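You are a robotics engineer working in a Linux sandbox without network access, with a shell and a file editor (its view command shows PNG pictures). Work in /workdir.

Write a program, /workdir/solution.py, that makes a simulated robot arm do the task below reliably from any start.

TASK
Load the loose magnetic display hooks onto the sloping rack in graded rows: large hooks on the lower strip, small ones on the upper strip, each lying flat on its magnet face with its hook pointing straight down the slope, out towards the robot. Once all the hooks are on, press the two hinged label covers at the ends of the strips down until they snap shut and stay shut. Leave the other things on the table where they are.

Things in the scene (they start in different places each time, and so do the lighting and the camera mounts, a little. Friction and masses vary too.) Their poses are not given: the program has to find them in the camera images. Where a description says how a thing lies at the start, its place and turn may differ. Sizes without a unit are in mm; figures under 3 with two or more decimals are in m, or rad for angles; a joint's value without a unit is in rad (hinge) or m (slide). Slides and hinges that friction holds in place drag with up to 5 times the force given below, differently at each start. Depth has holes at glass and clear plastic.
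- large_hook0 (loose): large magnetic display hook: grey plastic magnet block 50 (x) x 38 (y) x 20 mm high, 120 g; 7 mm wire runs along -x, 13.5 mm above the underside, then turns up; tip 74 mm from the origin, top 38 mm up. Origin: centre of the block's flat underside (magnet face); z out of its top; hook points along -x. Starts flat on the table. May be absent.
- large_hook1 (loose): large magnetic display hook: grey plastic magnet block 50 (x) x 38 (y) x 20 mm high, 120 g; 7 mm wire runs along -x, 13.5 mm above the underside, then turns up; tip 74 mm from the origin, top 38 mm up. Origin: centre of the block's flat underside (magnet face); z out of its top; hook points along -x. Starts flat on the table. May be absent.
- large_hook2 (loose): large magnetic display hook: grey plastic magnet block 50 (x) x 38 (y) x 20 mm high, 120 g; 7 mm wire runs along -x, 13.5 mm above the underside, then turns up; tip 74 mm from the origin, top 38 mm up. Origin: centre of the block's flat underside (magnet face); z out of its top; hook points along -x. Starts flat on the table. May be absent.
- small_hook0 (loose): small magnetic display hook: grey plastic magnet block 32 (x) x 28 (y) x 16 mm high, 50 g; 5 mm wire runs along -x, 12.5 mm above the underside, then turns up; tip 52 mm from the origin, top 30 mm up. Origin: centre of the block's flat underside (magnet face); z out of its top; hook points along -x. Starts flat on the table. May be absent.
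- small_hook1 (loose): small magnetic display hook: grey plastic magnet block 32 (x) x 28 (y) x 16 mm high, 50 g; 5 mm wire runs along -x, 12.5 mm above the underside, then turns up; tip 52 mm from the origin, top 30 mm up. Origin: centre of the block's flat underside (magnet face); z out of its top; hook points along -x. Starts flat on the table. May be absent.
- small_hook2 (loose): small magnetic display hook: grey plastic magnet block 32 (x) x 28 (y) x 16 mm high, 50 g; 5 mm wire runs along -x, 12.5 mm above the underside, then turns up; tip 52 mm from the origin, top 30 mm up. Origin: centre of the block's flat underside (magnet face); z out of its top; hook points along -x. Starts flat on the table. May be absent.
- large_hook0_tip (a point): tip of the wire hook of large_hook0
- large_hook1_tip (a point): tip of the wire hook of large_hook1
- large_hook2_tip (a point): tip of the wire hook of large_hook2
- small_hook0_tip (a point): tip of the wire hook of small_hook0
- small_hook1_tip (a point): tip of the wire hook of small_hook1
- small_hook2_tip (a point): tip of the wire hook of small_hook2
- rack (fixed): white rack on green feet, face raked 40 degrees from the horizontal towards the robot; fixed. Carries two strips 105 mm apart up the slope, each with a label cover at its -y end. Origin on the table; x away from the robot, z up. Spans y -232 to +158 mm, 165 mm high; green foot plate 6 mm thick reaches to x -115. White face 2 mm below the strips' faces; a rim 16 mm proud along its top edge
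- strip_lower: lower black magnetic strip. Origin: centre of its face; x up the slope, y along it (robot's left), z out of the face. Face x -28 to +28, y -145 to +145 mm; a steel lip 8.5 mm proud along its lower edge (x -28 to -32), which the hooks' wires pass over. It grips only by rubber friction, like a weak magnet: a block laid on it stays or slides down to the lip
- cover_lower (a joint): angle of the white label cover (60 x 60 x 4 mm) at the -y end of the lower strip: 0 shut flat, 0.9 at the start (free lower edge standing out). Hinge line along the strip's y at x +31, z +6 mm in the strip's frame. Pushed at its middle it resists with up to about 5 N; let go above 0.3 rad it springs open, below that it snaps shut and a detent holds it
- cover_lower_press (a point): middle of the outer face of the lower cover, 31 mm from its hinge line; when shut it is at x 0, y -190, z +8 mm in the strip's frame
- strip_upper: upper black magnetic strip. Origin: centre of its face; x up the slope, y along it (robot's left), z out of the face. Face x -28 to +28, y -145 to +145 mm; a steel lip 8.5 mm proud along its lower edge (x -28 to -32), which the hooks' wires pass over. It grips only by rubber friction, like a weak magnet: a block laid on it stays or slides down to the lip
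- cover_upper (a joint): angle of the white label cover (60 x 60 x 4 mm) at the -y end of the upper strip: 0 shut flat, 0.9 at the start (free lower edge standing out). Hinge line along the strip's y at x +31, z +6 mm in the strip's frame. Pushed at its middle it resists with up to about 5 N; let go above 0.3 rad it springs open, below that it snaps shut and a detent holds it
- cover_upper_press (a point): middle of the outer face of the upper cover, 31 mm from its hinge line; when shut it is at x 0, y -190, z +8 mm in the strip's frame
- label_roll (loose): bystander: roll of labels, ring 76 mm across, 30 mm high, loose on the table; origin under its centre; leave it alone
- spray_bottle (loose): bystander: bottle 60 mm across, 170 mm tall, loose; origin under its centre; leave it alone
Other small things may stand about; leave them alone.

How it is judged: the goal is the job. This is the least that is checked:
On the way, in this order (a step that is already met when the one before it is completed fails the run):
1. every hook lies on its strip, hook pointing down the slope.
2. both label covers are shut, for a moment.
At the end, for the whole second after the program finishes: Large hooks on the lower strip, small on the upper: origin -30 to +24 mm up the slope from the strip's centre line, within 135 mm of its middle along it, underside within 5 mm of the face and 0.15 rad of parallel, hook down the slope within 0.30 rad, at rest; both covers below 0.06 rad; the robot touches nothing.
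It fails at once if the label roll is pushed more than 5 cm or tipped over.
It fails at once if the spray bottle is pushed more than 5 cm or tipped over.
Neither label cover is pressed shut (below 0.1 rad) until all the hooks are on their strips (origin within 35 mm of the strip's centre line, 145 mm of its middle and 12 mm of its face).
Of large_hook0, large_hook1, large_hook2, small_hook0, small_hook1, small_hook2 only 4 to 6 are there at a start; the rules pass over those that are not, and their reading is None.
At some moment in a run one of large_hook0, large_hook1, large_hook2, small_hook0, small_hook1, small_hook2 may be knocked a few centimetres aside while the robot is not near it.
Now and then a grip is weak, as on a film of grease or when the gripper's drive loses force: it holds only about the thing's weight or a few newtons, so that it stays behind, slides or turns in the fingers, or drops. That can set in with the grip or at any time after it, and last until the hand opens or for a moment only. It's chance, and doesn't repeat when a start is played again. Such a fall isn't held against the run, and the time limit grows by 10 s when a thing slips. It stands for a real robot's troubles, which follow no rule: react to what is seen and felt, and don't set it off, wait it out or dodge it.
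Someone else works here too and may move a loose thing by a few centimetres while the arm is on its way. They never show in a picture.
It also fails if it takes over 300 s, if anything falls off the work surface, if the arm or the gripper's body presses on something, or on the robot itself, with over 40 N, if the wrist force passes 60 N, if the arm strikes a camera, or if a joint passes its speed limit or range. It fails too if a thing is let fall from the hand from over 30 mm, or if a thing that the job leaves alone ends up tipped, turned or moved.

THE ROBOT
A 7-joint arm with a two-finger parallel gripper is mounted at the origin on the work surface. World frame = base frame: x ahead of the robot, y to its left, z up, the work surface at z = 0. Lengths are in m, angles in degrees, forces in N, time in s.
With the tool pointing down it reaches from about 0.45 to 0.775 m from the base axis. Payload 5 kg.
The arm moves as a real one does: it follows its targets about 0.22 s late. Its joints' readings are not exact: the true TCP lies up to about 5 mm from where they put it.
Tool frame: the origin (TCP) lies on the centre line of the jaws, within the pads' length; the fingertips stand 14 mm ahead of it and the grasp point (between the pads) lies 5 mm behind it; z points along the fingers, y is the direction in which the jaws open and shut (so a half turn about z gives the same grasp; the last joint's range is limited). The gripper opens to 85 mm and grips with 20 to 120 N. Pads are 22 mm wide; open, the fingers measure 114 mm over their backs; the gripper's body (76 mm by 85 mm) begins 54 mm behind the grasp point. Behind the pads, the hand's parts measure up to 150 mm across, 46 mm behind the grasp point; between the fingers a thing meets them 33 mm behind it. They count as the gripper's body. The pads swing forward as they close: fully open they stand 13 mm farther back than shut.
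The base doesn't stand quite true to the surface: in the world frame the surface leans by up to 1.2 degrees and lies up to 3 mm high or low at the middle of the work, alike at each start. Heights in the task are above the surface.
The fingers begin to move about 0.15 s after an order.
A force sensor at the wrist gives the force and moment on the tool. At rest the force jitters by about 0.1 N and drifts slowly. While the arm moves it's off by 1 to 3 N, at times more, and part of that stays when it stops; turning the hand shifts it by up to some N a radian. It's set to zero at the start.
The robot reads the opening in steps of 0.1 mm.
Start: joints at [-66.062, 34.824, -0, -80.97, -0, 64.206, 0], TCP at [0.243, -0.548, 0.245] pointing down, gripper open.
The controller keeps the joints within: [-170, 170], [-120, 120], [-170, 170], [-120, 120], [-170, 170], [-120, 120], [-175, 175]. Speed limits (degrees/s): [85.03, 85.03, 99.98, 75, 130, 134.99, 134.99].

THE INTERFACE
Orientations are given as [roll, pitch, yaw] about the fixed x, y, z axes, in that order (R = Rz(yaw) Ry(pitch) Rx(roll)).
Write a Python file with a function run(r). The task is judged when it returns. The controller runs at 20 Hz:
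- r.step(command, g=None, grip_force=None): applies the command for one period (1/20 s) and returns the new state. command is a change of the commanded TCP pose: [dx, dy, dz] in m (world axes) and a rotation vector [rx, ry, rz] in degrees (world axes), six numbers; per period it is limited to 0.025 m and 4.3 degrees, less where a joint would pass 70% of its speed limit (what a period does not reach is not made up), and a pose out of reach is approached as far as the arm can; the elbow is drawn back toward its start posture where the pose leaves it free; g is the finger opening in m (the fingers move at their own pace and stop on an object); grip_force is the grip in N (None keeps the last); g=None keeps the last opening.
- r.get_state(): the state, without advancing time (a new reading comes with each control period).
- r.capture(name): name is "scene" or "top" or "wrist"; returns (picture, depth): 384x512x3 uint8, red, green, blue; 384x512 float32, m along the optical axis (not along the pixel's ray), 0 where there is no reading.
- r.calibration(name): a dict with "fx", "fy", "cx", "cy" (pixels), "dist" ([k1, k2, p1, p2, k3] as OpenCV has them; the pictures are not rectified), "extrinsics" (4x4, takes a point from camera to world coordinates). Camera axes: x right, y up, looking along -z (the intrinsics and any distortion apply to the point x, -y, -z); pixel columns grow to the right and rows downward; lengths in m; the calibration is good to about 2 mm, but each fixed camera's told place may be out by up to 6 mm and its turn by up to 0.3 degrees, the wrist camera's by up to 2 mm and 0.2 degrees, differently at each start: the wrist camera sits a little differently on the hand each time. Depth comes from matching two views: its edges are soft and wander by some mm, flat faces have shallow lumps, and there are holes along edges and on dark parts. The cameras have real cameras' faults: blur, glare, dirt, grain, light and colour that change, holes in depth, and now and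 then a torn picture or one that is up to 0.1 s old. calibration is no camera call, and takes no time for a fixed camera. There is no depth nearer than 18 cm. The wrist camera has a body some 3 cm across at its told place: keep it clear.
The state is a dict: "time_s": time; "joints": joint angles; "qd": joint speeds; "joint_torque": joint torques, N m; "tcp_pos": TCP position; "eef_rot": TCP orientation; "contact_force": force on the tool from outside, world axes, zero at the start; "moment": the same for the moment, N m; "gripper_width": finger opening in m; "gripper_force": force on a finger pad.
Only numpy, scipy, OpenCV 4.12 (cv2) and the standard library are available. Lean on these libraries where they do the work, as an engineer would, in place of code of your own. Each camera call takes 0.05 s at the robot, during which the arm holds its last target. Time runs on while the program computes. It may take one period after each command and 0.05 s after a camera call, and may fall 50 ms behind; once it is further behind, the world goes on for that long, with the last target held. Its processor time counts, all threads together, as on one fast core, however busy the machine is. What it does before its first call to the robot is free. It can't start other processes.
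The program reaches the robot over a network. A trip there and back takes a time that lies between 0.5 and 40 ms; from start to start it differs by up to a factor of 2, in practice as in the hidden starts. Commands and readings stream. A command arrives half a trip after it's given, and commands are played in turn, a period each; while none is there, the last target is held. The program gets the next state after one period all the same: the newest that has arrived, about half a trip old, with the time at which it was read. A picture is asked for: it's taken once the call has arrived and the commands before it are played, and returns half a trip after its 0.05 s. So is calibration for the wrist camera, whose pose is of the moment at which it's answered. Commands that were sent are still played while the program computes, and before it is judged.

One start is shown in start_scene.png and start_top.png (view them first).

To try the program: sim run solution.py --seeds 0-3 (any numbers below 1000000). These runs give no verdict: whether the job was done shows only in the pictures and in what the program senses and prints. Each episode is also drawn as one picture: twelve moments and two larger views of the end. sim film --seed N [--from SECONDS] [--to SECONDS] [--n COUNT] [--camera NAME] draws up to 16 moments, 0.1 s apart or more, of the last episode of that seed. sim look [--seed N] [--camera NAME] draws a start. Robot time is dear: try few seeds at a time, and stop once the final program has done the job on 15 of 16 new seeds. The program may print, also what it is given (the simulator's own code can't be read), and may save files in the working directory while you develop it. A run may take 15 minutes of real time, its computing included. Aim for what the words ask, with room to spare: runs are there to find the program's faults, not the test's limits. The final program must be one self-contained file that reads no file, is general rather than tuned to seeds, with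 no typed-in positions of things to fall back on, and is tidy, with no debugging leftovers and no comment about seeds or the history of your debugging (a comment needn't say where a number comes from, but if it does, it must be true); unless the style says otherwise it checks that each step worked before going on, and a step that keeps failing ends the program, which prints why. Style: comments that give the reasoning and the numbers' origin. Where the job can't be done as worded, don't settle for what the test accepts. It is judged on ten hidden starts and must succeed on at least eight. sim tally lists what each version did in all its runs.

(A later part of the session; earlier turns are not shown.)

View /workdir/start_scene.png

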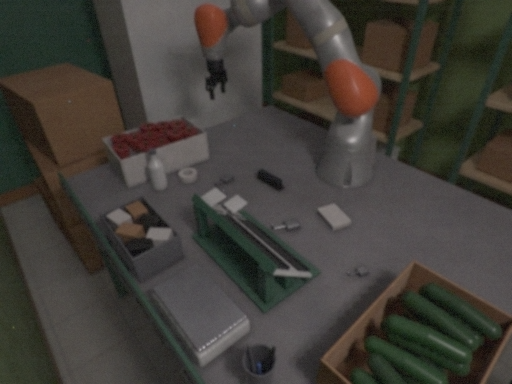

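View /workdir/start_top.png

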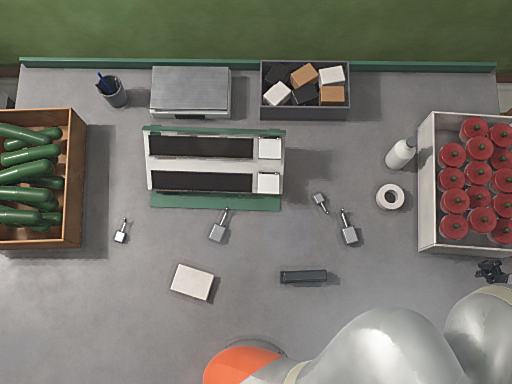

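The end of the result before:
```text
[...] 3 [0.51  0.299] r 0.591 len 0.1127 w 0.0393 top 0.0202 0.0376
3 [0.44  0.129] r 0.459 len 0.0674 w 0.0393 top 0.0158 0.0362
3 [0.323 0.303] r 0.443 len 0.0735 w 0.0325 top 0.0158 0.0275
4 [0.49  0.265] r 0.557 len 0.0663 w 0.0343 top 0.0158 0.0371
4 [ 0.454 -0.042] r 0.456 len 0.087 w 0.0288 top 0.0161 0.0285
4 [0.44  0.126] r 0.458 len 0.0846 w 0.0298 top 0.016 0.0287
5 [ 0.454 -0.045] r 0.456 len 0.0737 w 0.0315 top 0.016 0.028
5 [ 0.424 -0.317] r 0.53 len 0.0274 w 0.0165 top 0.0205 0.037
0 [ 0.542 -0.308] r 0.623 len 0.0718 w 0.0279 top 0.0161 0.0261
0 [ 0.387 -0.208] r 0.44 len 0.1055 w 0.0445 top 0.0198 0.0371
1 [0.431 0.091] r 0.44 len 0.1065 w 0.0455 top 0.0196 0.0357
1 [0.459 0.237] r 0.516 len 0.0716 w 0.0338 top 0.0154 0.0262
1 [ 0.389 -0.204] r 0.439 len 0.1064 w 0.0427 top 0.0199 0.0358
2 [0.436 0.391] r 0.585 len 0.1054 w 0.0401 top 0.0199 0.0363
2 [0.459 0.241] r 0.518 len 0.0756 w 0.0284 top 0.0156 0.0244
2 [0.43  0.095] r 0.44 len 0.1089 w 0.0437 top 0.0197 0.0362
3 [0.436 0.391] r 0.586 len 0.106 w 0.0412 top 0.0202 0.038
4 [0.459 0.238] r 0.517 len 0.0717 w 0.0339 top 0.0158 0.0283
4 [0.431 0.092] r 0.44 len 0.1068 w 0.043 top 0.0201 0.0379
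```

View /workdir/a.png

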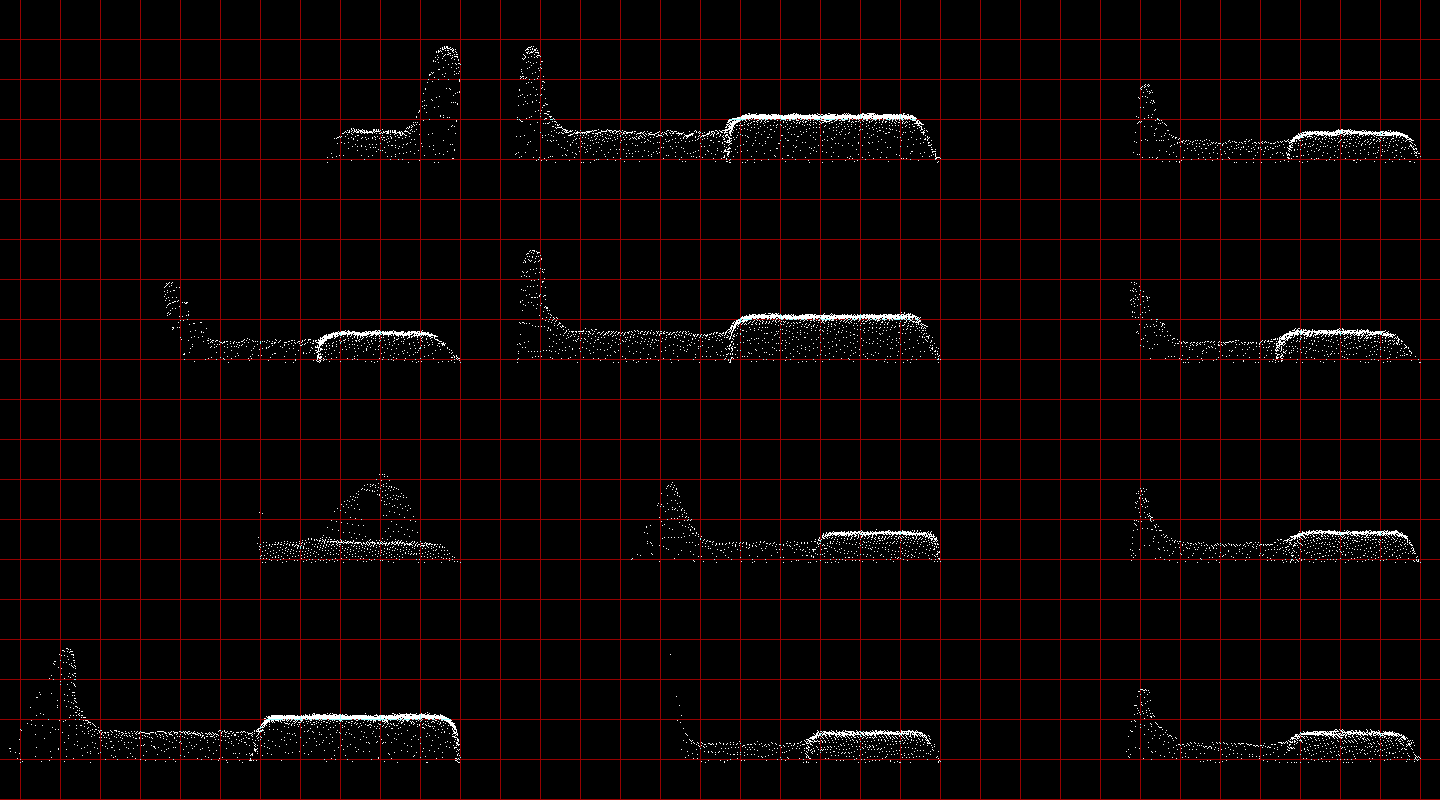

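```bash
cd /workdir; cat > solution.py <<'E'
"""Load the magnetic display hooks onto the sloping rack, then shut the label covers.

The top camera gives the rack's rough place and the tall obstacles. All that has to be
exact is measured with the wrist camera, whose errors largely cancel with the arm's, and
the last millimetres to a surface are felt with the force sensor.

The lower strip is too near the base for the tool to stand square to it (the elbow would
have to bend past 120 degrees), so hooks are gripped with the tool leaning towards their
back. A hook that can't be gripped that way where it lies is first moved to a free spot.

Units: m, degrees, N, s. A frame is a 4x4 matrix. A pose is [x, y, z, yaw, pitch, roll] of
the TCP, with all angles zero when the tool points down and its x axis points ahead.
"""
from dataclasses import dataclass
from itertools import product

import cv2
import numpy as np
from scipy import ndimage
from scipy.spatial.transform import Rotation

cv2.setNumThreads(1)
MM = 1e-3
PERIOD = 0.05
UP = np.array([0.0, 0.0, 1.0])

# Arm: the link lengths of a KUKA iiwa 14, which reproduce the given start pose.
SHOULDER_Z, UPPER_ARM, FOREARM, WRIST_TO_TCP = 0.36, 0.42, 0.40, 0.2854
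MIN_WRIST_RADIUS = 0.414   # the elbow's 120 degree limit is met at 0.410 from the shoulder
MAX_WRIST_REACH = 0.79     # 0.82 when stretched
MAX_HAND_TURN = 160        # the last joint has 175, and leaning the tool uses some of that

# Gripper, from the task's description.
TIP_AHEAD, PAD_HALF, FINGER_THICKNESS, FULL_OPEN = 0.014, 0.011, 0.0145, 0.085
GRIP_FORCE = 40
TIP_CLEARANCE = 0.003      # fingertip above a hook's underside; covers the camera's 2 mm

# Rack, from the task's description, in the frame of the lower strip.
RAKE = 40
STRIP_PITCH, STRIP_HALF_X, STRIP_HALF_Y = 0.105, 0.028, 0.145
LIP_X = -0.030
COVER_Y, HINGE_X, HINGE_Z, COVER_OPEN = -0.190, 0.031, 0.006, 0.9
# Places along a strip: 80 mm apart leaves room for a finger between two blocks, and the
# row is shifted a little to keep the hand's 150 mm width off the open covers.
SLOTS = (0.088, 0.008, -0.072)
LIP_GAP = 0.006            # a block comes down this far from the lip, then slides to it

MAX_TRIES = 6


class Failure(Exception):
    """A step keeps failing; the program ends."""


class Setback(Exception):
    """One try went wrong; the program looks again and retries."""


# ---------------------------------------------------------------- geometry

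def frame(pos=(0, 0, 0), **turn):
    """A shift, followed by turns about the frame's own axes, in the order given."""
    T = np.eye(4)
    T[:3, 3] = pos
    for axis, angle in turn.items():
        T[:3, :3] = T[:3, :3] @ Rotation.from_euler(axis, angle, degrees=True).as_matrix()
    return T


def frame_on(normal, pos, heading=(1.0, 0.0, 0.0)):
    """The frame at pos with z along normal and x as near to heading as it can be."""
    y = np.cross(normal, heading)
    y /= np.linalg.norm(y)
    T = np.eye(4)
    T[:3] = np.column_stack([np.cross(y, normal), y, normal, pos])
    return T


def apply(T, points):
    return points @ T[:3, :3].T + T[:3, 3]


def local(T, points):
    return (points - T[:3, 3]) @ T[:3, :3]


def shifted(T, offset):
    """The frame T moved by an offset in world axes."""
    return frame(offset) @ T


def grid(xs, ys, zs):
    return np.stack(np.meshgrid(xs, ys, zs, indexing="ij"), -1).reshape(-1, 3).astype(float)


def wrap(angle):
    return (angle + 180) % 360 - 180


def angle_between(a, b):
    return np.degrees(np.arccos(np.clip(a @ b, -1, 1)))


def fit_plane(points, normal, centre, bands):
    """Refit a plane to the points within ever narrower bands; the normal points up."""
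    for band in bands:
        near = points[np.abs((points - centre) @ normal) < band]
        if len(near) < 12:
            break
        centre = near.mean(0)
        normal = np.linalg.eigh(np.cov(near.T))[1][:, 0]
        normal = normal * np.sign(normal[2])
    return normal, centre


TOOL_DOWN = Rotation.from_euler("x", 180, degrees=True)


def rotations(poses):
    return Rotation.from_euler("ZYX", poses[..., 3:], degrees=True) * TOOL_DOWN


def wrist_of(T):
    return T[:3, 3] - WRIST_TO_TCP * T[:3, 2]


def azimuth(point):
    return np.degrees(np.arctan2(point[..., 1], point[..., 0]))


def pose_of(T):
    """The pose of a tool frame, its yaw unwrapped as the last joint would reach it."""
    angles = (Rotation.from_matrix(T[:3, :3]) * TOOL_DOWN).as_euler("ZYX", degrees=True)
    bearing = azimuth(wrist_of(T))
    angles[0] = bearing + wrap(angles[0] - bearing)
    return np.r_[T[:3, 3], angles]


def frame_of(pose):
    T = frame(pose[:3])
    T[:3, :3] = rotations(pose).as_matrix()
    return T


def reachable(T):
    x, y, z = wrist = wrist_of(T)
    radius = np.hypot(x, y)
    turn = wrap(azimuth(T[:3, 0]) - azimuth(wrist))
    return (radius > MIN_WRIST_RADIUS and np.hypot(radius, z - SHOULDER_Z) < MAX_WRIST_REACH
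            and abs(turn) < MAX_HAND_TURN)


def arm_angles(poses):
    """Base, shoulder, elbow and hand angles with the elbow upright; used to time paths."""
    wrist = poses[:, :3] - WRIST_TO_TCP * rotations(poses).apply(UP)
    radius, rise = np.hypot(wrist[:, 0], wrist[:, 1]), wrist[:, 2] - SHOULDER_Z
    cos_elbow = (radius**2 + rise**2 - UPPER_ARM**2 - FOREARM**2) / (2 * UPPER_ARM * FOREARM)
    elbow = np.degrees(np.arccos(np.clip(cos_elbow, -1, 1)))
    shoulder = np.degrees(np.arctan2(radius, rise)) - elbow / 2
    return np.column_stack([azimuth(wrist), shoulder, elbow, poses[:, 3] - azimuth(wrist)])


# ---------------------------------------------------------------- hooks

class Kind:
    """A size of hook. The bend's start was measured in depth pictures; the rest is given."""

    def __init__(self, name, block, wire, wire_z, bend, tip, top, strip_x, leans):
        self.name, self.strip_x, self.leans = name, strip_x, leans
        self.length, self.width, self.height = (size * MM for size in block)
        self.radius, self.wire_z = wire * MM / 2, wire_z * MM
        self.bend, self.tip, self.top = bend * MM, tip * MM, top * MM
        self.seat_x = self.length / 2 - STRIP_HALF_X   # the origin, resting against the lip
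        straight = np.linspace(-self.length / 2 - 0.005, -self.bend, 8)
        self.wire = np.vstack([grid(straight, 0, self.wire_z),
                               [[-self.tip, 0, self.top - self.radius - 0.002]]])
        self.outline = np.vstack([
            grid([-self.length / 2, self.length / 2], [-self.width / 2, self.width / 2], 0),
            self.wire - self.radius * UP])
        self.templates = {rest: Template(self, rest) for rest in (0, 90, -90, 180)}


class Template:
    """What a depth picture shows of a hook that lies rolled by `rest` about its x axis.

    Its frame lies in the middle of the block's upper face. A ray through a solid point
    must end there; a ray through a free point, just beside the hook, must go on.
    """

    def __init__(self, kind, rest):
        across, down = (kind.height, kind.width) if rest % 180 else (kind.width, kind.height)
        self.half = a, b = np.array([kind.length, across]) / 2
        self.to_hook = frame((0, 0, -down / 2), x=rest) @ frame((0, 0, -kind.height / 2))
        edge = 0.003   # depth edges are soft by about this much
        face = grid(np.linspace(edge - a, a - edge, 6), np.linspace(edge - b, b - edge, 5), 0)
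        ring = np.vstack([grid(np.linspace(-a, a, 6), [-b - edge, b + edge], 0),
                          grid([-a - edge, a + edge], np.array([-0.9, -0.6, 0.6, 0.9]) * b, 0)])
        axis = apply(self.to_hook, kind.wire)
        beside = np.array([0, kind.radius + 0.005, 0])
        parts = [face, axis + 0.6 * kind.radius * UP, ring,
                 np.vstack([axis[1:-1] + beside, axis[1:-1] - beside])]
        self.points = np.vstack(parts).astype(np.float32)
        self.part = np.repeat(np.arange(4), [len(p) for p in parts])
        self.weights = (np.array([0.3, 0.25, 0.3, 0.15]) / np.bincount(self.part))[self.part]


# Leans: the angles to try between tool and block, best first. The upper strip is far enough
# away to need none, but some lean keeps the wrist away from its stretched, singular posture.
LARGE = Kind("large", (50, 38, 20), 7, 13.5, 63, 74, 38, 0.0, (18, 14, 22, 10))
SMALL = Kind("small", (32, 28, 16), 5, 12.5, 44, 52, 30, STRIP_PITCH, (10, 5, 15, 0))
KINDS = (LARGE, SMALL)


@dataclass(eq=False)
class Hook:
    kind: Kind
    T: np.ndarray
    rest: int
    misfit: float

    @property
    def pos(self):
        return self.T[:3, 3]


# ---------------------------------------------------------------- pictures

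class Camera:
    """Takes rectified pictures."""

    def __init__(self, robot, name):
        self.robot, self.name = robot, name
        cal = robot.calibration(name)
        self.K = np.array([[cal["fx"], 0, cal["cx"]], [0, cal["fy"], cal["cy"]], [0, 0, 1]])
        self.maps = cv2.initUndistortRectifyMap(
            self.K, np.asarray(cal["dist"], float), None, self.K, (512, 384), cv2.CV_32FC1)
        rows, cols = np.mgrid[:384, :512]
        self.rays = np.dstack([(cols - cal["cx"]) / cal["fx"], (rows - cal["cy"]) / cal["fy"],
                               np.ones(rows.shape)]).astype(np.float32)

    def view(self):
        """The median of three frames, which outvotes a torn or stale one."""
        frames = [self.robot.capture(self.name) for _ in range(3)]
        T = np.asarray(self.robot.calibration(self.name)["extrinsics"]) @ frame(x=180)
        grey = median_of_three(*(cv2.cvtColor(rgb, cv2.COLOR_RGB2GRAY) for rgb, _ in frames))
        depth = cv2.medianBlur(median_of_three(*(depth for _, depth in frames)), 3)
        return View(self.K, self.rays, T, cv2.remap(grey, *self.maps, cv2.INTER_LINEAR),
                    cv2.remap(depth, *self.maps, cv2.INTER_NEAREST))


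def median_of_three(a, b, c):
    return np.maximum(np.minimum(a, b), np.minimum(np.maximum(a, b), c))


def disc(radius):
    return cv2.getStructuringElement(cv2.MORPH_ELLIPSE, (2 * radius + 1, 2 * radius + 1))


class View:
    def __init__(self, K, rays, T, grey, depth):
        self.K, self.T, self.grey = K, T, grey
        # The fingers are too near to give depth, and the readings along their outline are
        # false: drop a border round every large hole.
        holes = cv2.morphologyEx((depth == 0).astype(np.uint8), cv2.MORPH_OPEN, disc(6))
        self.blind = cv2.dilate(holes, disc(3)) > 0
        self.depth = np.where(self.blind, 0, depth)
        self.valid = self.depth > 0
        self.cloud = apply(T.astype(np.float32), rays * self.depth[..., None])

    def project(self, points):
        """Row, column and depth of world points, and whether they are in the picture."""
        p = local(self.T.astype(points.dtype), points)
        z = np.maximum(p[..., 2], 1e-3)
        col = (p[..., 0] / z * self.K[0, 0] + self.K[0, 2] + 0.5).astype(np.int32)
        row = (p[..., 1] / z * self.K[1, 1] + self.K[1, 2] + 0.5).astype(np.int32)
        inside = (col > 0) & (col < 512) & (row > 0) & (row < 384)
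        return row * inside, col * inside, z, inside

    def shows(self, points):
        row, col, _, inside = self.project(points)
        return inside & ~self.blind[row, col]

    def around(self, point, reach):
        """The measured points in the part of the picture within reach of a point."""
        row, col, z, _ = self.project(point)
        n = int(reach * self.K[0, 0] / z)
        window = np.s_[max(row - n, 0):row + n + 1, max(col - n, 0):col + n + 1]
        return self.cloud[window][self.valid[window]].astype(float)

    def misfits(self, template, points):
        """For each placed template point: 0 if the depth agrees, 1 if not, 0.5 if unknown."""
        row, col, z, inside = self.project(points)
        seen = self.depth[row, col]
        beyond = seen - z
        cost = np.where(template.part < 2, (np.abs(beyond) - 0.0015) / 0.005,
                        (0.004 - beyond) / 0.004)
        return np.where(inside & (seen > 0), np.clip(cost, 0, 1), 0.5)


def best_placement(view, template, T, shifts, turns):
    """Slide and turn a template in the plane of T; return the best frame and its misfit."""
    spins = Rotation.from_euler("z", np.reshape(turns, (-1, 1)), degrees=True).as_matrix()
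    offsets = grid(shifts, shifts, 0)
    turned = (template.points @ (T[:3, :3] @ spins).transpose(0, 2, 1)).astype(np.float32)
    placed = turned[:, None] + apply(T, offsets).astype(np.float32)[None, :, None]
    costs = view.misfits(template, placed) @ template.weights
    i, j = np.unravel_index(costs.argmin(), costs.shape)
    return T @ frame(offsets[j], z=turns[i]), costs[i, j]


def polish(view, kind, template, T):
    """Settle a matched template on the block's upper face and on the wire."""
    cloud = view.around(T[:3, 3], 0.09)
    for _ in range(2):
        p = local(T, cloud)
        inner = (np.abs(p[:, :2]) < template.half - 0.004).all(1)
        normal, centre = fit_plane(cloud[inner], T[:3, 2], T[:3, 3], (0.004, 0.002))
        T = frame_on(normal, T[:3, 3] + normal * ((centre - T[:3, 3]) @ normal), T[:3, 0])
        p = local(T, cloud)
        face = p[(np.abs(p[:, :2]) < template.half + 0.004).all(1) & (np.abs(p[:, 2]) < 0.0025)]
        flanks = face[np.abs(face[:, 1]) > kind.radius + 0.002]
        axis = apply(template.to_hook, kind.wire[4])
        wire = p[(np.abs(p - axis - kind.radius * UP) < (0.01, 0.008, 0.004)).all(1)]
        if len(flanks) < 20:
            break
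        middle = np.array([np.percentile(flanks[:, 0], (3, 97)).mean(),
                           np.percentile(face[:, 1], (3, 97)).mean(), 0])
        turn = 0
        if len(wire) > 8:
            turn = wrap(azimuth(wire.mean(0) - middle) - azimuth(axis))
        T = T @ frame(middle, z=turn)
    return T


def find_hooks(view, height, rests):
    """The hooks in a view; `height` is each pixel's height over the table or rack face."""
    raised = ((height > 0.0105) & (height < 0.048) & view.valid).astype(np.uint8)
    raised = cv2.morphologyEx(raised, cv2.MORPH_CLOSE, disc(1))
    inset = cv2.distanceTransform(raised, cv2.DIST_L2, 5)
    radius = inset * view.depth / view.K[0, 0]
    # A block is a raised patch 16 to 38 mm wide, or a bit wider where a side shows too.
    peaks = (inset >= cv2.dilate(inset, disc(4))) & (radius > 0.007) & (radius < 0.028)
    tried, found = [], []
    for point in view.cloud[peaks][np.argsort(-radius[peaks])].astype(float):
        if any(np.linalg.norm(point - other) < 0.014 for other in tried) or \
                any(np.linalg.norm(point - hook.pos) < 0.032 for hook in found):
            continue
        tried.append(point)
        patch = view.around(point, 0.012)
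        patch = patch[np.linalg.norm(patch - point, axis=1) < 0.010]
        normal, centre = fit_plane(patch, UP, point, (0.01, 0.002, 0.0015))
        if normal[2] < 0.4:
            continue
        matches = []
        for kind, rest in product(KINDS, rests):
            template = kind.templates[rest]
            T, cost = best_placement(view, template, frame_on(normal, centre),
                                     np.linspace(-0.007, 0.007, 5), np.arange(0, 360, 8))
            if cost > 0.42:
                continue
            T, _ = best_placement(view, template, T, np.linspace(-0.003, 0.003, 5),
                                  np.arange(-6, 7, 2))
            T = polish(view, kind, template, T)
            costs = view.misfits(template, apply(T, template.points))
            face, wire, ring = (costs[template.part == i].mean() for i in range(3))
            if face < 0.3 and wire < 0.55 and ring < 0.4:
                matches.append(Hook(kind, T @ template.to_hook, rest, costs @ template.weights))
        best = min(matches, key=lambda hook: hook.misfit, default=None)
        if best and best.misfit < 0.25:
            found.append(best)
    return found


def rack_plane(points):
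    """The largest plane that is raked like the rack's face and faces the robot."""
    def votes(yaw):
        normal = frame(z=yaw, y=-RAKE)[:3, 2]
        counts, edges = np.histogram(points @ normal, np.arange(-0.7, 0, 0.004))
        counts = np.convolve(counts, (1, 1, 1), "same")
        return counts.max(), yaw, edges[counts.argmax()] + 0.002

    _, yaw, offset = max(votes(yaw) for yaw in range(-40, 41, 2))
    normal = frame(z=yaw, y=-RAKE)[:3, 2]
    return fit_plane(points, normal, normal * offset, (0.007, 0.005, 0.004))


def rough_rack(view, table):
    """A frame near the lower strip's, from the top camera."""
    points = view.cloud[view.valid][::2].astype(float)
    height = local(table, points)[:, 2]
    points = points[(height > 0.04) & (height < 0.16) & (np.abs(azimuth(points)) < 35)]
    normal, centre = rack_plane(points)
    T = frame_on(normal, centre, UP)
    p = local(T, points)
    # The face is the one long, dense run of points along y.
    counts, edges = np.histogram(p[np.abs(p[:, 2]) < 0.005, 1], np.arange(-0.6, 0.6, 0.01))
    runs, _ = ndimage.label(ndimage.uniform_filter1d(counts, 3) > 0.35 * counts.max())
    span = edges[:-1][runs == np.bincount(runs)[1:].argmax() + 1]
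    if not 0.25 < np.ptp(span) < 0.5:
        raise Failure("the top camera does not show the rack")
    # The face spans y -232 to +158; the lower strip was measured 55 mm above the table.
    x = (0.055 - local(table, centre)[2]) / T[2, 0]
    return T @ frame((x, span.mean() + 0.005 + 0.037, 0))


def exact_rack(view, rough):
    """The lower strip's frame from a wrist view of the empty rack, or None."""
    cloud = view.cloud[view.valid].astype(float)
    p = local(rough, cloud)
    cloud = cloud[(np.abs(p - (0.05, 0, 0)) < (0.12, 0.2, 0.04)).all(1)]
    if len(cloud) < 5000:
        return None
    normal, centre = rack_plane(cloud[::7])
    T = frame_on(normal, rough[:3, 3] + normal * ((centre - rough[:3, 3]) @ normal), UP)
    strips = (0, STRIP_PITCH)

    def grey(xs, ys):
        points = apply(T, grid(xs, ys, 0))
        row, col, _, _ = view.project(points)
        return np.log(view.grey[row, col][view.shows(points)] + 10.0)

    def contrast(light, dark):
        return light.mean() - dark.mean() if len(light) and len(dark) else 0.0

    # Up the slope: each strip's dark upper edge against the white face, and its raised lip.
    p = local(T, cloud)
    ridge = p[(np.abs(p[:, 1]) < 0.11) & (p[:, 2] > 0.006) & (p[:, 2] < 0.011), 0]
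    along, band = np.linspace(-0.11, 0.11, 23), np.array([0.001, 0.002, 0.003, 0.004])
    shifts = np.arange(-0.025, 0.025, 0.0005)
    edge = [sum(contrast(grey(s + dx + STRIP_HALF_X + band, along),
                         grey(s + dx + STRIP_HALF_X - band, along)) for s in strips)
            for dx in shifts]
    dx = shifts[np.argmax(edge)]
    lip = np.concatenate([ridge - s - dx - LIP_X for s in strips])
    lip = lip[np.abs(lip) < 0.008]
    if max(edge) < 0.4 or len(lip) < 100 or abs(np.median(lip)) > 0.004:
        return None
    T = T @ frame((dx + np.median(lip) / 2, 0, 0))

    # Along the strips: their dark ends against the white face.
    across = np.concatenate([s + np.linspace(-0.018, 0.02, 10) for s in strips])
    shifts = np.arange(-0.04, 0.04, 0.0005)
    ends = [sum(contrast(grey(across, dy + side * (STRIP_HALF_Y + band)),
                         grey(across, dy + side * (STRIP_HALF_Y - band))) for side in (-1, 1))
            for dy in shifts]
    if max(ends) < 0.4:
        return None
    T = T @ frame((0, shifts[np.argmax(ends)], 0))

    # The plane so far mixes the strips with the white face 2 mm below: refit to the strips.
    p = local(T, cloud)
    on_strip = (np.abs(p[:, 1]) < 0.135) & (np.abs(np.abs(p[:, 0] - STRIP_PITCH / 2)
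                                                   - STRIP_PITCH / 2) < 0.02)
    normal, centre = fit_plane(cloud[on_strip], T[:3, 2], T[:3, 3], (0.004, 0.002))
    return frame_on(normal, T[:3, 3] + normal * ((centre - T[:3, 3]) @ normal), UP)


def cover_angle(view, strip):
    """A cover's angle in rad, from the points over its middle; None if it is not seen."""
    p = local(strip @ frame((HINGE_X, COVER_Y, HINGE_Z)), view.cloud[view.valid])
    reach = np.hypot(p[:, 0], p[:, 2])
    angle = np.arctan2(p[:, 2] - 0.002, -p[:, 0])   # the outer face is 2 mm off the hinge
    on = (np.abs(p[:, 1]) < 0.02) & (reach > 0.03) & (reach < 0.052) & (np.abs(angle) < 1.3)
    return float(np.percentile(angle[on], 60)) if on.sum() > 60 else None


# ---------------------------------------------------------------- obstacles

def finger_points(opening):
    """The fingertips' footprint in the tool frame, 2 mm oversize."""
    ys = opening / 2 + np.linspace(0, FINGER_THICKNESS + 0.002, 7)
    return grid(np.linspace(-PAD_HALF - 0.002, PAD_HALF + 0.002, 9), np.r_[-ys, ys], TIP_AHEAD)


def hand_points(opening):
    """The underside of the links, the gripper's body, the wrist and the camera."""
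    links = opening / 2 + np.array([0.012, 0.022])
    turns = np.radians(np.arange(0, 360, 20))
    circle = np.column_stack([np.cos(turns), np.sin(turns), 0 * turns])
    return np.vstack([
        grid([-0.01, 0.01], np.r_[-links, links], -0.022),
        grid([-0.015, 0, 0.015], np.linspace(-0.07, 0.07, 9), -0.045),
        grid(np.linspace(-0.038, 0.038, 5), np.linspace(-0.043, 0.043, 6), -0.059),
        grid(np.linspace(0.04, 0.101, 5), [0.006, 0.021, 0.036], -0.11),
        0.055 * circle - 0.14 * UP, 0.075 * circle - 0.2 * UP])


class HeightMap:
    """The top of everything on the table, in 2 mm cells; all below it counts as solid."""
    CELL, CORNER, SHAPE = 0.002, np.array([0.0, -0.8]), (550, 800)

    def __init__(self, view, table):
        # The arm itself is in the top view; nothing else there is over 0.21 m high.
        height = local(table, view.cloud)[..., 2]
        arm = cv2.dilate(((height > 0.21) & view.valid).astype(np.uint8), disc(5)) > 0
        tall = view.cloud[view.valid & ~arm & (height > 0.05)]
        # The top camera's pixels are 3 mm wide and leave gaps between the cells.
        self.tall = cv2.morphologyEx(self.raster(tall), cv2.MORPH_CLOSE, disc(3))
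        self.near = np.full(self.SHAPE, -1, np.float32)
        self.merge()

    def cells(self, points):
        index = ((points[..., :2] - self.CORNER) / self.CELL).astype(int)
        return (np.clip(index[..., 0], 0, self.SHAPE[0] - 1),
                np.clip(index[..., 1], 0, self.SHAPE[1] - 1))

    def raster(self, points):
        top = np.full(self.SHAPE[0] * self.SHAPE[1], -1, np.float32)
        np.maximum.at(top, np.ravel_multi_index(self.cells(points), self.SHAPE), points[:, 2])
        return top.reshape(self.SHAPE)

    def update(self, view):
        """Take a wrist view in, without the points that float between an edge and its back."""
        step = cv2.morphologyEx(view.depth, cv2.MORPH_GRADIENT, disc(1))
        top = self.raster(view.cloud[view.valid & (step < 0.02)])
        self.near = np.where(top > -1, top, self.near)
        self.merge()

    def merge(self):
        # The top camera's heights may be a centimetre out, so it only adds what the wrist
        # camera has not seen or has seen much lower.
        self.fine = np.where(self.tall > self.near + 0.03, self.tall, self.near)
        self.padded = cv2.dilate(np.maximum(self.fine, 0), disc(6))

    def intrusion(self, points, padded=True):
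        """How deep the points are in the obstacles, which are 12 mm wider if padded."""
        heights = (self.padded if padded else self.fine)[self.cells(points)]
        return (heights - points[..., 2]).max(-1)


# ---------------------------------------------------------------- motion

class Arm:
    def __init__(self, robot):
        self.robot = robot
        self.state = robot.get_state()
        self.target = self.measured()
        self.opening = FULL_OPEN
        self.held_width = None

    @property
    def T(self):
        return frame_of(self.target)

    @property
    def force(self):
        return np.asarray(self.state["contact_force"])

    def measured(self):
        T = frame(self.state["tcp_pos"])
        T[:3, :3] = Rotation.from_euler("xyz", self.state["eef_rot"], degrees=True).as_matrix()
        return pose_of(T)

    def step(self, pose=None):
        command = np.zeros(6)
        if pose is not None:
            turn = (rotations(pose) * rotations(self.target).inv()).as_rotvec(degrees=True)
            command = np.r_[pose[:3] - self.target[:3], turn]
            self.target = pose
        self.state = self.robot.step(command, g=self.opening, grip_force=GRIP_FORCE)

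    def wait(self, seconds):
        for _ in range(round(seconds / PERIOD)):
            self.step()

    def timed(self, path, speed):
        """One pose per period along a path, with soft ends.

        Joints are kept to about half their limits, since the controller silently drops
        whatever would pass 70%.
        """
        path = np.vstack([self.target, path])
        times = np.column_stack([
            np.linalg.norm(np.diff(path[:, :3], axis=0), axis=1) / speed,
            np.linalg.norm(np.diff(path[:, 3:], axis=0) / (75, 35, 35), axis=1),
            np.abs(np.diff(arm_angles(path), axis=0)) / (42, 42, 37, 75)]).max(1)
        clock = np.r_[0, np.cumsum(times + 1e-9)]
        ramp = np.hanning(8 if speed > 0.05 else 4)
        pace = np.convolve(np.ones(int(clock[-1] / PERIOD) + 1), ramp[1:-1])
        ticks = np.cumsum(pace) / pace.sum() * clock[-1]
        return np.column_stack([np.interp(ticks, clock, column) for column in path.T])

    def follow(self, path, speed, limit=12, settle=True):
        """Follow a path; stop and return False if the force changes by more than limit."""
        rest_force = self.force
        poses = self.timed(path, speed)
        for i in range(len(poses) + 20 * settle):
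            self.step(poses[i] if i < len(poses) else None)
            if np.linalg.norm(self.force - rest_force) > limit:
                self.halt()
                return False
            if self.held_width and self.state["gripper_width"] < self.held_width - 0.006:
                self.held_width = None
                self.wait(0.6)
                raise Setback("the hook slipped out of the fingers")
            if i > len(poses) + 3 and np.abs(self.state["qd"]).max() < 0.4:
                break
        if settle and np.abs((self.measured() - self.target) / ([0.002] * 3 + [1] * 3)).max() > 1:
            self.target = self.measured()   # the controller dropped part of the path
        return True

    def halt(self):
        """Take back the lead that the target has on the arm."""
        stop = self.measured()
        lead = np.abs((stop - self.target) / ([0.01] * 3 + [2] * 3)).max()
        for pose in np.linspace(self.target, stop, int(lead) + 2)[1:]:
            self.step(pose)
        self.wait(0.3)

    def move(self, T, speed, **options):
        return self.follow(np.linspace(self.target, pose_of(T), 6)[1:], speed, **options)

    def set_opening(self, opening, wait=True):
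        self.opening, self.held_width = opening, None
        widths = []
        while wait and len(widths) < 50 and (len(widths) < 7 or np.ptp(widths[-3:]) > 0.0003):
            self.step()
            widths.append(self.state["gripper_width"])
        return self.state["gripper_width"]


# ---------------------------------------------------------------- the job

@dataclass
class Grasp:
    tool: np.ndarray      # tool frame in the world when the fingers close
    in_hook: np.ndarray   # tool frame in the hook's frame once they have squared it up
    opening: float


def tool_in_hook(kind, lean, flip=0, roll=0, along=0.0, lift=0.0):
    """A grasp across the block's width, its lowest fingertip corner just over the support."""
    T = frame(z=flip, y=lean, x=180 + roll)
    tips = grid([-PAD_HALF, PAD_HALF], np.array([-1, 1]) * (kind.width / 2 + 0.012), TIP_AHEAD)
    # The block's top is level with the TCP or lower, so the pads meet it near their tips.
    T[:2, 3] = np.array([along, 0]) - 0.007 * T[:2, 2]
    T[2, 3] = TIP_CLEARANCE + lift - apply(T, tips)[:, 2].min()
    return T


class Job:
    LOOK_HEIGHT = 0.085   # over a grasp; keeps the block beyond the 18 cm where depth starts

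    def __init__(self, robot):
        self.arm = Arm(robot)
        self.wrist = Camera(robot, "wrist")
        top = Camera(robot, "top").view()
        points = top.cloud[top.valid][::11].astype(float)
        self.table = frame_on(*fit_plane(points, UP, np.zeros(3), (0.03, 0.015, 0.008, 0.005)))
        self.map = HeightMap(top, self.table)
        self.rack = rough_rack(top, self.table)
        self.hooks = []
        self.count = {kind: 0 for kind in KINDS}
        self.load = np.zeros((0, 3))
        self.rests = (0,)

    def say(self, text):
        print(f"{self.arm.state['time_s']:6.1f} s  {text}")

    def strip(self, kind):
        return self.rack @ frame((kind.strip_x, 0, 0))

    # ------------------------------------------------------------ getting about

    def travel(self, goal, settle=True):
        """Swing round the base to a tool frame, as low as the obstacles allow."""
        start, end = self.arm.target, pose_of(goal)
        poses = np.linspace(start, end, 60)
        # Interpolating the wrist in polar coordinates keeps it within reach all the way.
        wrists = np.array([wrist_of(self.arm.T), wrist_of(goal)])
        radius = np.linspace(*np.hypot(wrists[:, 0], wrists[:, 1]), len(poses))
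        bearing = np.radians(np.linspace(*azimuth(wrists), len(poses)))
        turns = rotations(poses).as_matrix()
        poses[:, 0] = radius * np.cos(bearing) + WRIST_TO_TCP * turns[:, 0, 2]
        poses[:, 1] = radius * np.sin(bearing) + WRIST_TO_TCP * turns[:, 1, 2]
        opening = self.arm.held_width or self.arm.opening
        body = np.vstack([finger_points(opening)[::5], hand_points(opening), self.load])
        placed = body @ turns.transpose(0, 2, 1) + poses[:, None, :3]
        # 20 mm to spare, as the arm's lag cuts corners; one hump, without dips in between.
        floor = poses[:, 2] + np.maximum(self.map.intrusion(placed) + 0.02, 0)
        hump = np.minimum(np.maximum.accumulate(floor), np.maximum.accumulate(floor[::-1])[::-1])
        hump = ndimage.uniform_filter1d(ndimage.maximum_filter1d(hump, 9), 7)
        poses[:, 2] = np.maximum(hump, poses[:, 2])
        poses[[0, -1], 2] = floor[[0, -1]]
        if not self.arm.follow(np.vstack([poses, end]), 0.3, settle=settle):
            raise Setback("the hand met something on its way")
        if settle and np.abs(self.arm.target - end).max() > 1e-6:
            self.arm.move(goal, 0.05)

    def withdraw(self, direction, distance):
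        goal = shifted(self.arm.T, direction * distance)
        self.arm.move(goal, 0.1, limit=30, settle=False)

    def touch(self, direction, distance, force):
        """Creep on until something pushes back; True if it did.

        At 6 mm/s the target leads the arm by only 1.3 mm, which bounds the overshoot.
        """
        goal = shifted(self.arm.T, direction * distance)
        return not self.arm.move(goal, 0.006, limit=force)

    # ------------------------------------------------------------ looking

    def look(self):
        """Take a wrist view and update the table plane, the obstacles and the hooks."""
        view = self.wrist.view()
        self.map.update(view)
        points = view.cloud[view.valid][::23].astype(float)
        normal, centre = fit_plane(points, self.table[:3, 2], self.table[:3, 3],
                                   (0.015, 0.005, 0.002))
        if np.mean(np.abs((points - centre) @ normal) < 0.002) > 0.3 and normal[2] > 0.999:
            self.table = frame_on(normal, centre)
        height = local(self.table, view.cloud)[..., 2]
        p = local(self.rack, view.cloud)
        height = np.where(self.over_rack(p), np.minimum(p[..., 2], height), height)
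        found = find_hooks(view, height, self.rests)

        def replaced(old):
            """Either it should have shown in this view, or it has only been knocked a bit."""
            return view.shows(apply(old.T, old.kind.outline)).all() or any(
                new.kind is old.kind and np.linalg.norm(new.pos - old.pos) < 0.045
                for new in found)

        self.hooks = [old for old in self.hooks if not replaced(old)] + found
        for kind in KINDS:
            seen = sum(hook.kind is kind for hook in self.hooks)
            self.count[kind] = min(3, max(self.count[kind], seen))
        return view, found

    @staticmethod
    def over_rack(p):
        """Whether points in the rack's frame are on or over its face."""
        return ((p[..., 0] > -0.04) & (p[..., 0] < 0.17) & (p[..., 1] > -0.24)
                & (p[..., 1] < 0.165) & (p[..., 2] > -0.008))

    def go_to_rack_view(self, y=-0.02, x=0.0):
        """From here the camera sees both strips and covers over the open fingers."""
        self.arm.set_opening(FULL_OPEN, wait=False)
        level = frame(self.rack[:3, 3], z=azimuth(self.rack[:3, 0]))
        self.travel(level @ frame((x - 0.02, y, 0.23), y=-18, x=180))

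    def measure_rack(self):
        for y, x in ((-0.02, 0), (0.02, 0.02), (-0.05, 0.03)):
            self.go_to_rack_view(y, x)
            rack = exact_rack(self.wrist.view(), self.rack)
            if rack is not None:
                self.rack = rack
                self.look()
                return
        raise Failure("the wrist camera does not find the rack's strips")

    def survey(self, stops):
        """Look at the table from (bearing, radius) stops, starting at the nearer end."""
        self.arm.set_opening(FULL_OPEN, wait=False)
        for bearing, radius in stops[::1 if self.arm.target[1] < 0 else -1]:
            self.travel(frame(z=bearing) @ frame((radius, 0, 0.3), x=180))
            self.look()

    def seated(self, hook):
        """On its own strip, flat and pointing down the slope, well inside the limits."""
        T = np.linalg.inv(self.strip(hook.kind)) @ hook.T
        x, y, z = T[:3, 3]
        return (hook.rest == 0 and -0.02 < x < 0.014 and abs(y) < 0.125 and abs(z) < 0.003
                and angle_between(T[:3, 2], UP) < 5.5 and abs(azimuth(T[:3, 0])) < 9)

    def missing(self):
        return (len(self.hooks) < 4 or
                any(sum(h.kind is kind for h in self.hooks) < self.count[kind] for kind in KINDS))

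    # ------------------------------------------------------------ planning

    def squared(self, hook):
        """The hook's frame, laid exactly onto the table or strip if it lies flat on it."""
        for support in (self.table, self.rack):
            normal, gap = support[:3, 2], local(support, hook.pos)[2]
            if abs(gap) < 0.0025 and angle_between(hook.T[:3, 2], normal) < 4:
                return frame_on(normal, hook.pos - normal * gap / 2, hook.T[:3, 0])
        return hook.T

    def grasps(self, kind, T, leans, flips, check_fingers):
        """The grasps of a hook at T that are in reach and clear of obstacles, best first."""
        fits = ((0.009, 0, 0), (0.006, 0, 0), (0.006, -0.006, 0), (0.006, 0.005, 0),
                (0.005, 0, 0.004))
        for roll, lean, flip in product((0, 7, -7), leans, flips):
            for gap, along, lift in fits:
                opening = kind.width + 2 * gap
                in_hook = tool_in_hook(kind, lean, flip, roll, along - 0.002, lift)
                tool = T @ in_hook
                if not reachable(tool):
                    break
                if self.map.intrusion(apply(tool, hand_points(opening))) > -0.004:
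                    continue
                if check_fingers and self.map.intrusion(
                        apply(tool, finger_points(opening)), padded=False) > 0.0015:
                    continue
                in_hook = frame((in_hook[0, 3], 0, in_hook[2, 3]), z=flip, y=lean, x=180)
                yield Grasp(tool, in_hook, opening)
                break

    def free_slot(self, hook):
        """The frame in which the hook is to come down on its strip."""
        strip = self.strip(hook.kind)
        others = [local(strip, apply(h.T, h.kind.outline)) for h in self.hooks if h is not hook]
        taken = np.concatenate([[np.inf]] + [
            p[(np.abs(p - (-0.005, 0, 0)) < (0.035, 0.2, 0.04)).all(1), 1] for p in others])
        need = hook.kind.width / 2 + 0.006 + FINGER_THICKNESS + 0.005
        for y in np.r_[SLOTS, np.arange(0.115, -0.1, -0.005)]:
            if np.abs(taken - y).min() > need:
                return strip @ frame((hook.kind.seat_x + LIP_GAP, y, 0))
        return None

    def plan(self, hook, check_fingers):
        """A grasp, and the strip slot it reaches; no slot if the hook must be regripped."""
        kind, T = hook.kind, self.squared(hook)
        slot = self.free_slot(hook)
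        if slot is not None:
            leans = self.placing_leans(kind, slot)
            for grasp in self.grasps(kind, T, leans, (0,), check_fingers):
                return grasp, slot
        for grasp in self.grasps(kind, T, (0, 10, -10, 20, -20, 30, -30), (0, 180), check_fingers):
            return grasp, None
        raise Setback(f"there is no room to grip a {kind.name} hook")

    @staticmethod
    def placing_leans(kind, slot):
        return [lean for lean in kind.leans
                if reachable(slot @ frame((0, 0, 0.02)) @ tool_in_hook(kind, lean))]

    def staging_spot(self, hook, grasp):
        """The nearest bare place from which the hook can be gripped again for its strip."""
        kind = hook.kind
        slot = self.strip(kind) @ frame((kind.seat_x, 0, 0))
        leans = self.placing_leans(kind, slot)[:1] or kind.leans[-2:-1]
        room = np.vstack([grid(np.arange(-0.025, 0.04, 0.01), np.arange(-0.04, 0.041, 0.01), 0),
                          grid(np.arange(-kind.tip - 0.005, 0, 0.01), [-0.01, 0.01], 0)])
        spots = grid(np.arange(0.43, 0.68, 0.025), np.arange(-48, 49, 3), np.arange(-120, 121, 30))
        radius, bearing, yaw = spots[:, 0], np.radians(spots[:, 1]), spots[:, 1] + spots[:, 2]
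        xy = radius[:, None] * np.column_stack([np.cos(bearing), np.sin(bearing)])
        xy = np.vstack([xy, np.tile(hook.pos[:2], (17, 1))])
        yaw = np.r_[yaw, azimuth(hook.pos) + np.arange(-120, 121, 15)]
        # Rough seconds of travel: there, and from there to the rack.
        effort = (np.linalg.norm(xy - hook.pos[:2], axis=1) / 0.2 + np.abs(yaw) / 100
                  + np.abs(wrap(yaw - azimuth(hook.T[:3, 0]))) / 100)
        normal = self.table[:3, 2]
        for i in np.argsort(effort):
            pos = np.r_[xy[i], 0]
            pos[2] = -local(self.table, pos)[2] / normal[2]
            heading = np.radians(yaw[i])
            T = frame_on(normal, pos, (np.cos(heading), np.sin(heading), 0))
            points = apply(T, room)
            if self.map.intrusion(points) > 0.005 or self.map.near[self.map.cells(points)].min() < -0.5:
                continue
            tools = [T @ grasp.in_hook, T @ tool_in_hook(kind, leans[0])]
            inward = -0.01 * pos / np.linalg.norm(pos)   # to spare, should it land a bit off
            if all(reachable(shifted(tool, inward)) and
                   self.map.intrusion(apply(tool, hand_points(grasp.opening))) < -0.012
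                   for tool in tools):
                return T
        raise Setback("there is no free spot on which to regrip the hook")

    # ------------------------------------------------------------ handling

    def approach(self, hook):
        """Hover over the hook until a fresh view confirms it; return it with its plan."""
        grasp, slot = self.plan(hook, check_fingers=False)
        for _ in range(4):
            self.arm.set_opening(FULL_OPEN, wait=False)
            self.travel(shifted(grasp.tool, self.LOOK_HEIGHT * UP))
            _, found = self.look()
            near = [h for h in found
                    if h.kind is hook.kind and np.linalg.norm(h.pos - hook.pos) < 0.07]
            if not near:
                raise Setback(f"the {hook.kind.name} hook is no longer where it was")
            hook = min(near, key=lambda h: np.linalg.norm(h.pos - hook.pos))
            grasp, slot = self.plan(hook, check_fingers=True)
            change = pose_of(shifted(grasp.tool, self.LOOK_HEIGHT * UP)) - self.arm.target
            if np.linalg.norm(change[:3]) < 0.015 and np.abs(change[3:]).max() < 15:
                return hook, grasp, slot
        raise Setback(f"the views of a {hook.kind.name} hook do not agree")

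    def pick(self, hook, grasp):
        arm = self.arm
        arm.set_opening(grasp.opening, wait=False)
        path = [pose_of(shifted(grasp.tool, rise * UP)) for rise in (0.065, 0.028)]
        if not (arm.follow(path, 0.1, limit=6) and arm.move(grasp.tool, 0.025, limit=5)):
            raise Setback("the fingers met something on the way down")
        width = arm.set_opening(0.0)
        self.hooks.remove(hook)
        if abs(width - hook.kind.width) > 0.004:
            raise Setback(f"the fingers closed to {width / MM:.1f} mm, not on the block")
        arm.held_width = width
        self.load = local(grasp.in_hook, hook.kind.outline)
        self.withdraw(hook.T[:3, 2], 0.025)

    def set_down(self, kind, grasp, goal, to_lip):
        """Lower the held hook until it rests on the surface at goal, and let go."""
        arm, normal = self.arm, goal[:3, 2]
        tool = goal @ grasp.in_hook
        self.travel(shifted(tool, 0.02 * normal))
        if arm.move(shifted(tool, 0.004 * normal), 0.02, limit=4, settle=False):
            if not self.touch(-normal, 0.010, 4):
                raise Setback("the hook met no surface")
        gap = (arm.target[:3] - tool[:3, 3]) @ normal
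        self.say(f"touched down {gap / MM:+.1f} mm from the expected height")
        if to_lip:
            arm.move(shifted(arm.T, 0.0007 * normal), 0.01)
            self.touch(-goal[:3, 0], LIP_GAP - 0.001, 4)
        arm.set_opening(kind.width + 0.014)
        self.load = self.load[:0]
        self.hooks.append(Hook(kind, goal, 0, 0.0))
        self.withdraw(-arm.T[:3, 2] + 0.5 * UP, 0.022)

    def handle(self, hook):
        """Take one hook to its strip, by way of a free spot if need be."""
        for _ in range(3):
            hook, grasp, slot = self.approach(hook)
            if self.seated(hook):
                return
            goal = self.staging_spot(hook, grasp) if slot is None else slot
            self.say(f"{hook.kind.name} hook at {np.round(hook.pos, 3)} goes to "
                     + ("a free spot" if slot is None else "its strip"))
            self.pick(hook, grasp)
            self.set_down(hook.kind, grasp, goal, to_lip=slot is not None)
            if slot is not None:
                self.go_to_rack_view()
                self.look()
                return
            hook = self.hooks[-1]
        raise Setback("regripping does not give a grip that reaches the strip")

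    def recover(self):
        self.arm.set_opening(max(self.arm.state["gripper_width"] + 0.012, 0.03))
        self.load = self.load[:0]
        self.withdraw(UP, 0.06)
        self.rests = tuple(LARGE.templates)

    def load_rack(self):
        near = [(-36, 0.56), (0, 0.5), (36, 0.56)]
        setbacks, searches, checked = 0, 0, False
        while True:
            try:
                loose = [hook for hook in self.hooks if not self.seated(hook)]
                if loose:
                    checked = False
                    self.handle(min(loose, key=lambda h: (h.kind is SMALL, h.misfit)))
                elif checked and not self.missing():
                    return
                else:
                    searches += 1
                    if searches > 4:
                        raise Failure("a hook is missing")
                    self.survey(near)
                    self.go_to_rack_view()
                    self.look()
                    checked = True
            except Setback as why:
                self.say(why)
                setbacks += 1
                if setbacks > MAX_TRIES:
                    raise Failure(f"too many setbacks; the last: {why}")
                self.recover()

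    # ------------------------------------------------------------ covers

    def press_cover(self, strip):
        """Push a cover round its hinge with the shut fingertips, then press it home."""
        lean = 20   # between the cover's normals when open and when shut, and in reach

        def tool_at(angle):
            """A corner of the tips lies on the cover, their middle 36 mm from the hinge."""
            tilt = np.degrees(angle)
            corner = PAD_HALF * abs(np.sin(np.radians(tilt - lean)))
            return (strip @ frame((HINGE_X, COVER_Y, HINGE_Z), y=tilt)
                    @ frame((-0.036, 0, 0.002 + corner), y=lean - tilt, x=180)
                    @ frame((0, 0, -TIP_AHEAD)))

        arm, normal = self.arm, strip[:3, 2]
        arm.set_opening(0.0, wait=False)
        self.travel(shifted(tool_at(COVER_OPEN), 0.02 * UP))
        # The cover resists with up to 5 N, and snaps shut by itself below 0.3 rad.
        if arm.follow([pose_of(tool_at(a)) for a in np.linspace(COVER_OPEN, 0.15, 10)], 0.03,
                      limit=15):
            self.touch(-normal, 0.010, 6)
        self.withdraw(-arm.T[:3, 2], 0.04)

    def open_covers(self):
        """The strips whose cover is not seen shut, upper first: open, it overhangs the lower."""
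        self.go_to_rack_view(y=-0.05)
        view, _ = self.look()
        strips = [self.strip(kind) for kind in (SMALL, LARGE)]
        angles = [cover_angle(view, strip) for strip in strips]
        self.say("covers (upper, lower): " +
                 ", ".join("not seen" if a is None else f"{a:.2f} rad" for a in angles))
        return [strip for strip, a in zip(strips, angles) if a is None or a > 0.06]

    def shut_covers(self):
        strips = [self.strip(kind) for kind in (SMALL, LARGE)]
        for _ in range(3):
            for strip in strips:
                self.press_cover(strip)
            strips = self.open_covers()
            if not strips:
                return
        raise Failure("a label cover does not stay shut")

    def run(self):
        self.survey([(-36, 0.56)])
        self.measure_rack()
        self.survey([(0, 0.5), (36, 0.56)])
        self.say("found " + " and ".join(f"{n} {k.name}" for k, n in self.count.items()) + " hooks")
        self.load_rack()
        self.shut_covers()
        self.say("done: " + ", ".join(
            f"{h.kind.name} at {np.round(local(self.strip(h.kind), h.pos) / MM)} mm"
            for h in self.hooks))


def run(r):
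    try:
        Job(r).run()
    except (Failure, Setback) as why:
        print(f"stopped: {why}")
E
cat > off.py <<'E'
import pickle,glob,time,numpy as np,cv2
from solution import *
class Fake:
    def __init__(s,c,ims): s.c=c;s.ims=list(ims);s.i=0
    def calibration(s,n): return s.c
    def capture(s,n): s.i+=1; return s.ims[s.i%len(s.ims)]
def mk(c,ims): return Camera(Fake(c,ims),'x').view()
if __name__=='__main__':
  for f in sorted(glob.glob('d/s*')):
    D=pickle.load(open(f,'rb'))
    top=mk(*D['top']);pts=top.cloud[top.valid][::11].astype(float)
    table=frame_on(*fit_plane(pts,UP,np.zeros(3),(.03,.015,.008,.005)))
    R=rough_rack(top,table);print(f,R[:3,3].round(3),azimuth(R[:3,0]).round(1))
    if 'v' not in D: continue
    for k in (7,8):
        v=mk(*D['v'][k][1:]);t=time.time();E=exact_rack(v,R);print(' exact',None if E is None else (E[:3,3].round(4),azimuth(E[:3,0]).round(2),[cover_angle(v,E@frame((s,0,0))) for s in (0,.105)]),time.time()-t)
        if E is not None: RR=E
    for k in range(11):
        t=time.time();v=mk(*D['v'][k][1:]);pts=v.cloud[v.valid][::23].astype(float)
        tb=frame_on(*fit_plane(pts,table[:3,2],table[:3,3],(.015,.005,.002)))
        h=local(tb,v.cloud)[...,2];p=local(RR,v.cloud);h=np.where(Job.over_rack(p),np.minimum(p[...,2],h),h)
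        F=find_hooks(v,h,(0,90,-90,180))
        print('  ',k,round(time.time()-t,2),' | '.join('%s%d %s %.1f t%.1f m%.2f'%(x.kind.name[0],x.rest,(x.pos*1e3).round(1),azimuth(x.T[:3,0]),angle_between(x.T[:3,2],tb[:3,2]),x.misfit) for x in sorted(F,key=lambda x:x.pos[1])))
E
python3 off.py
```

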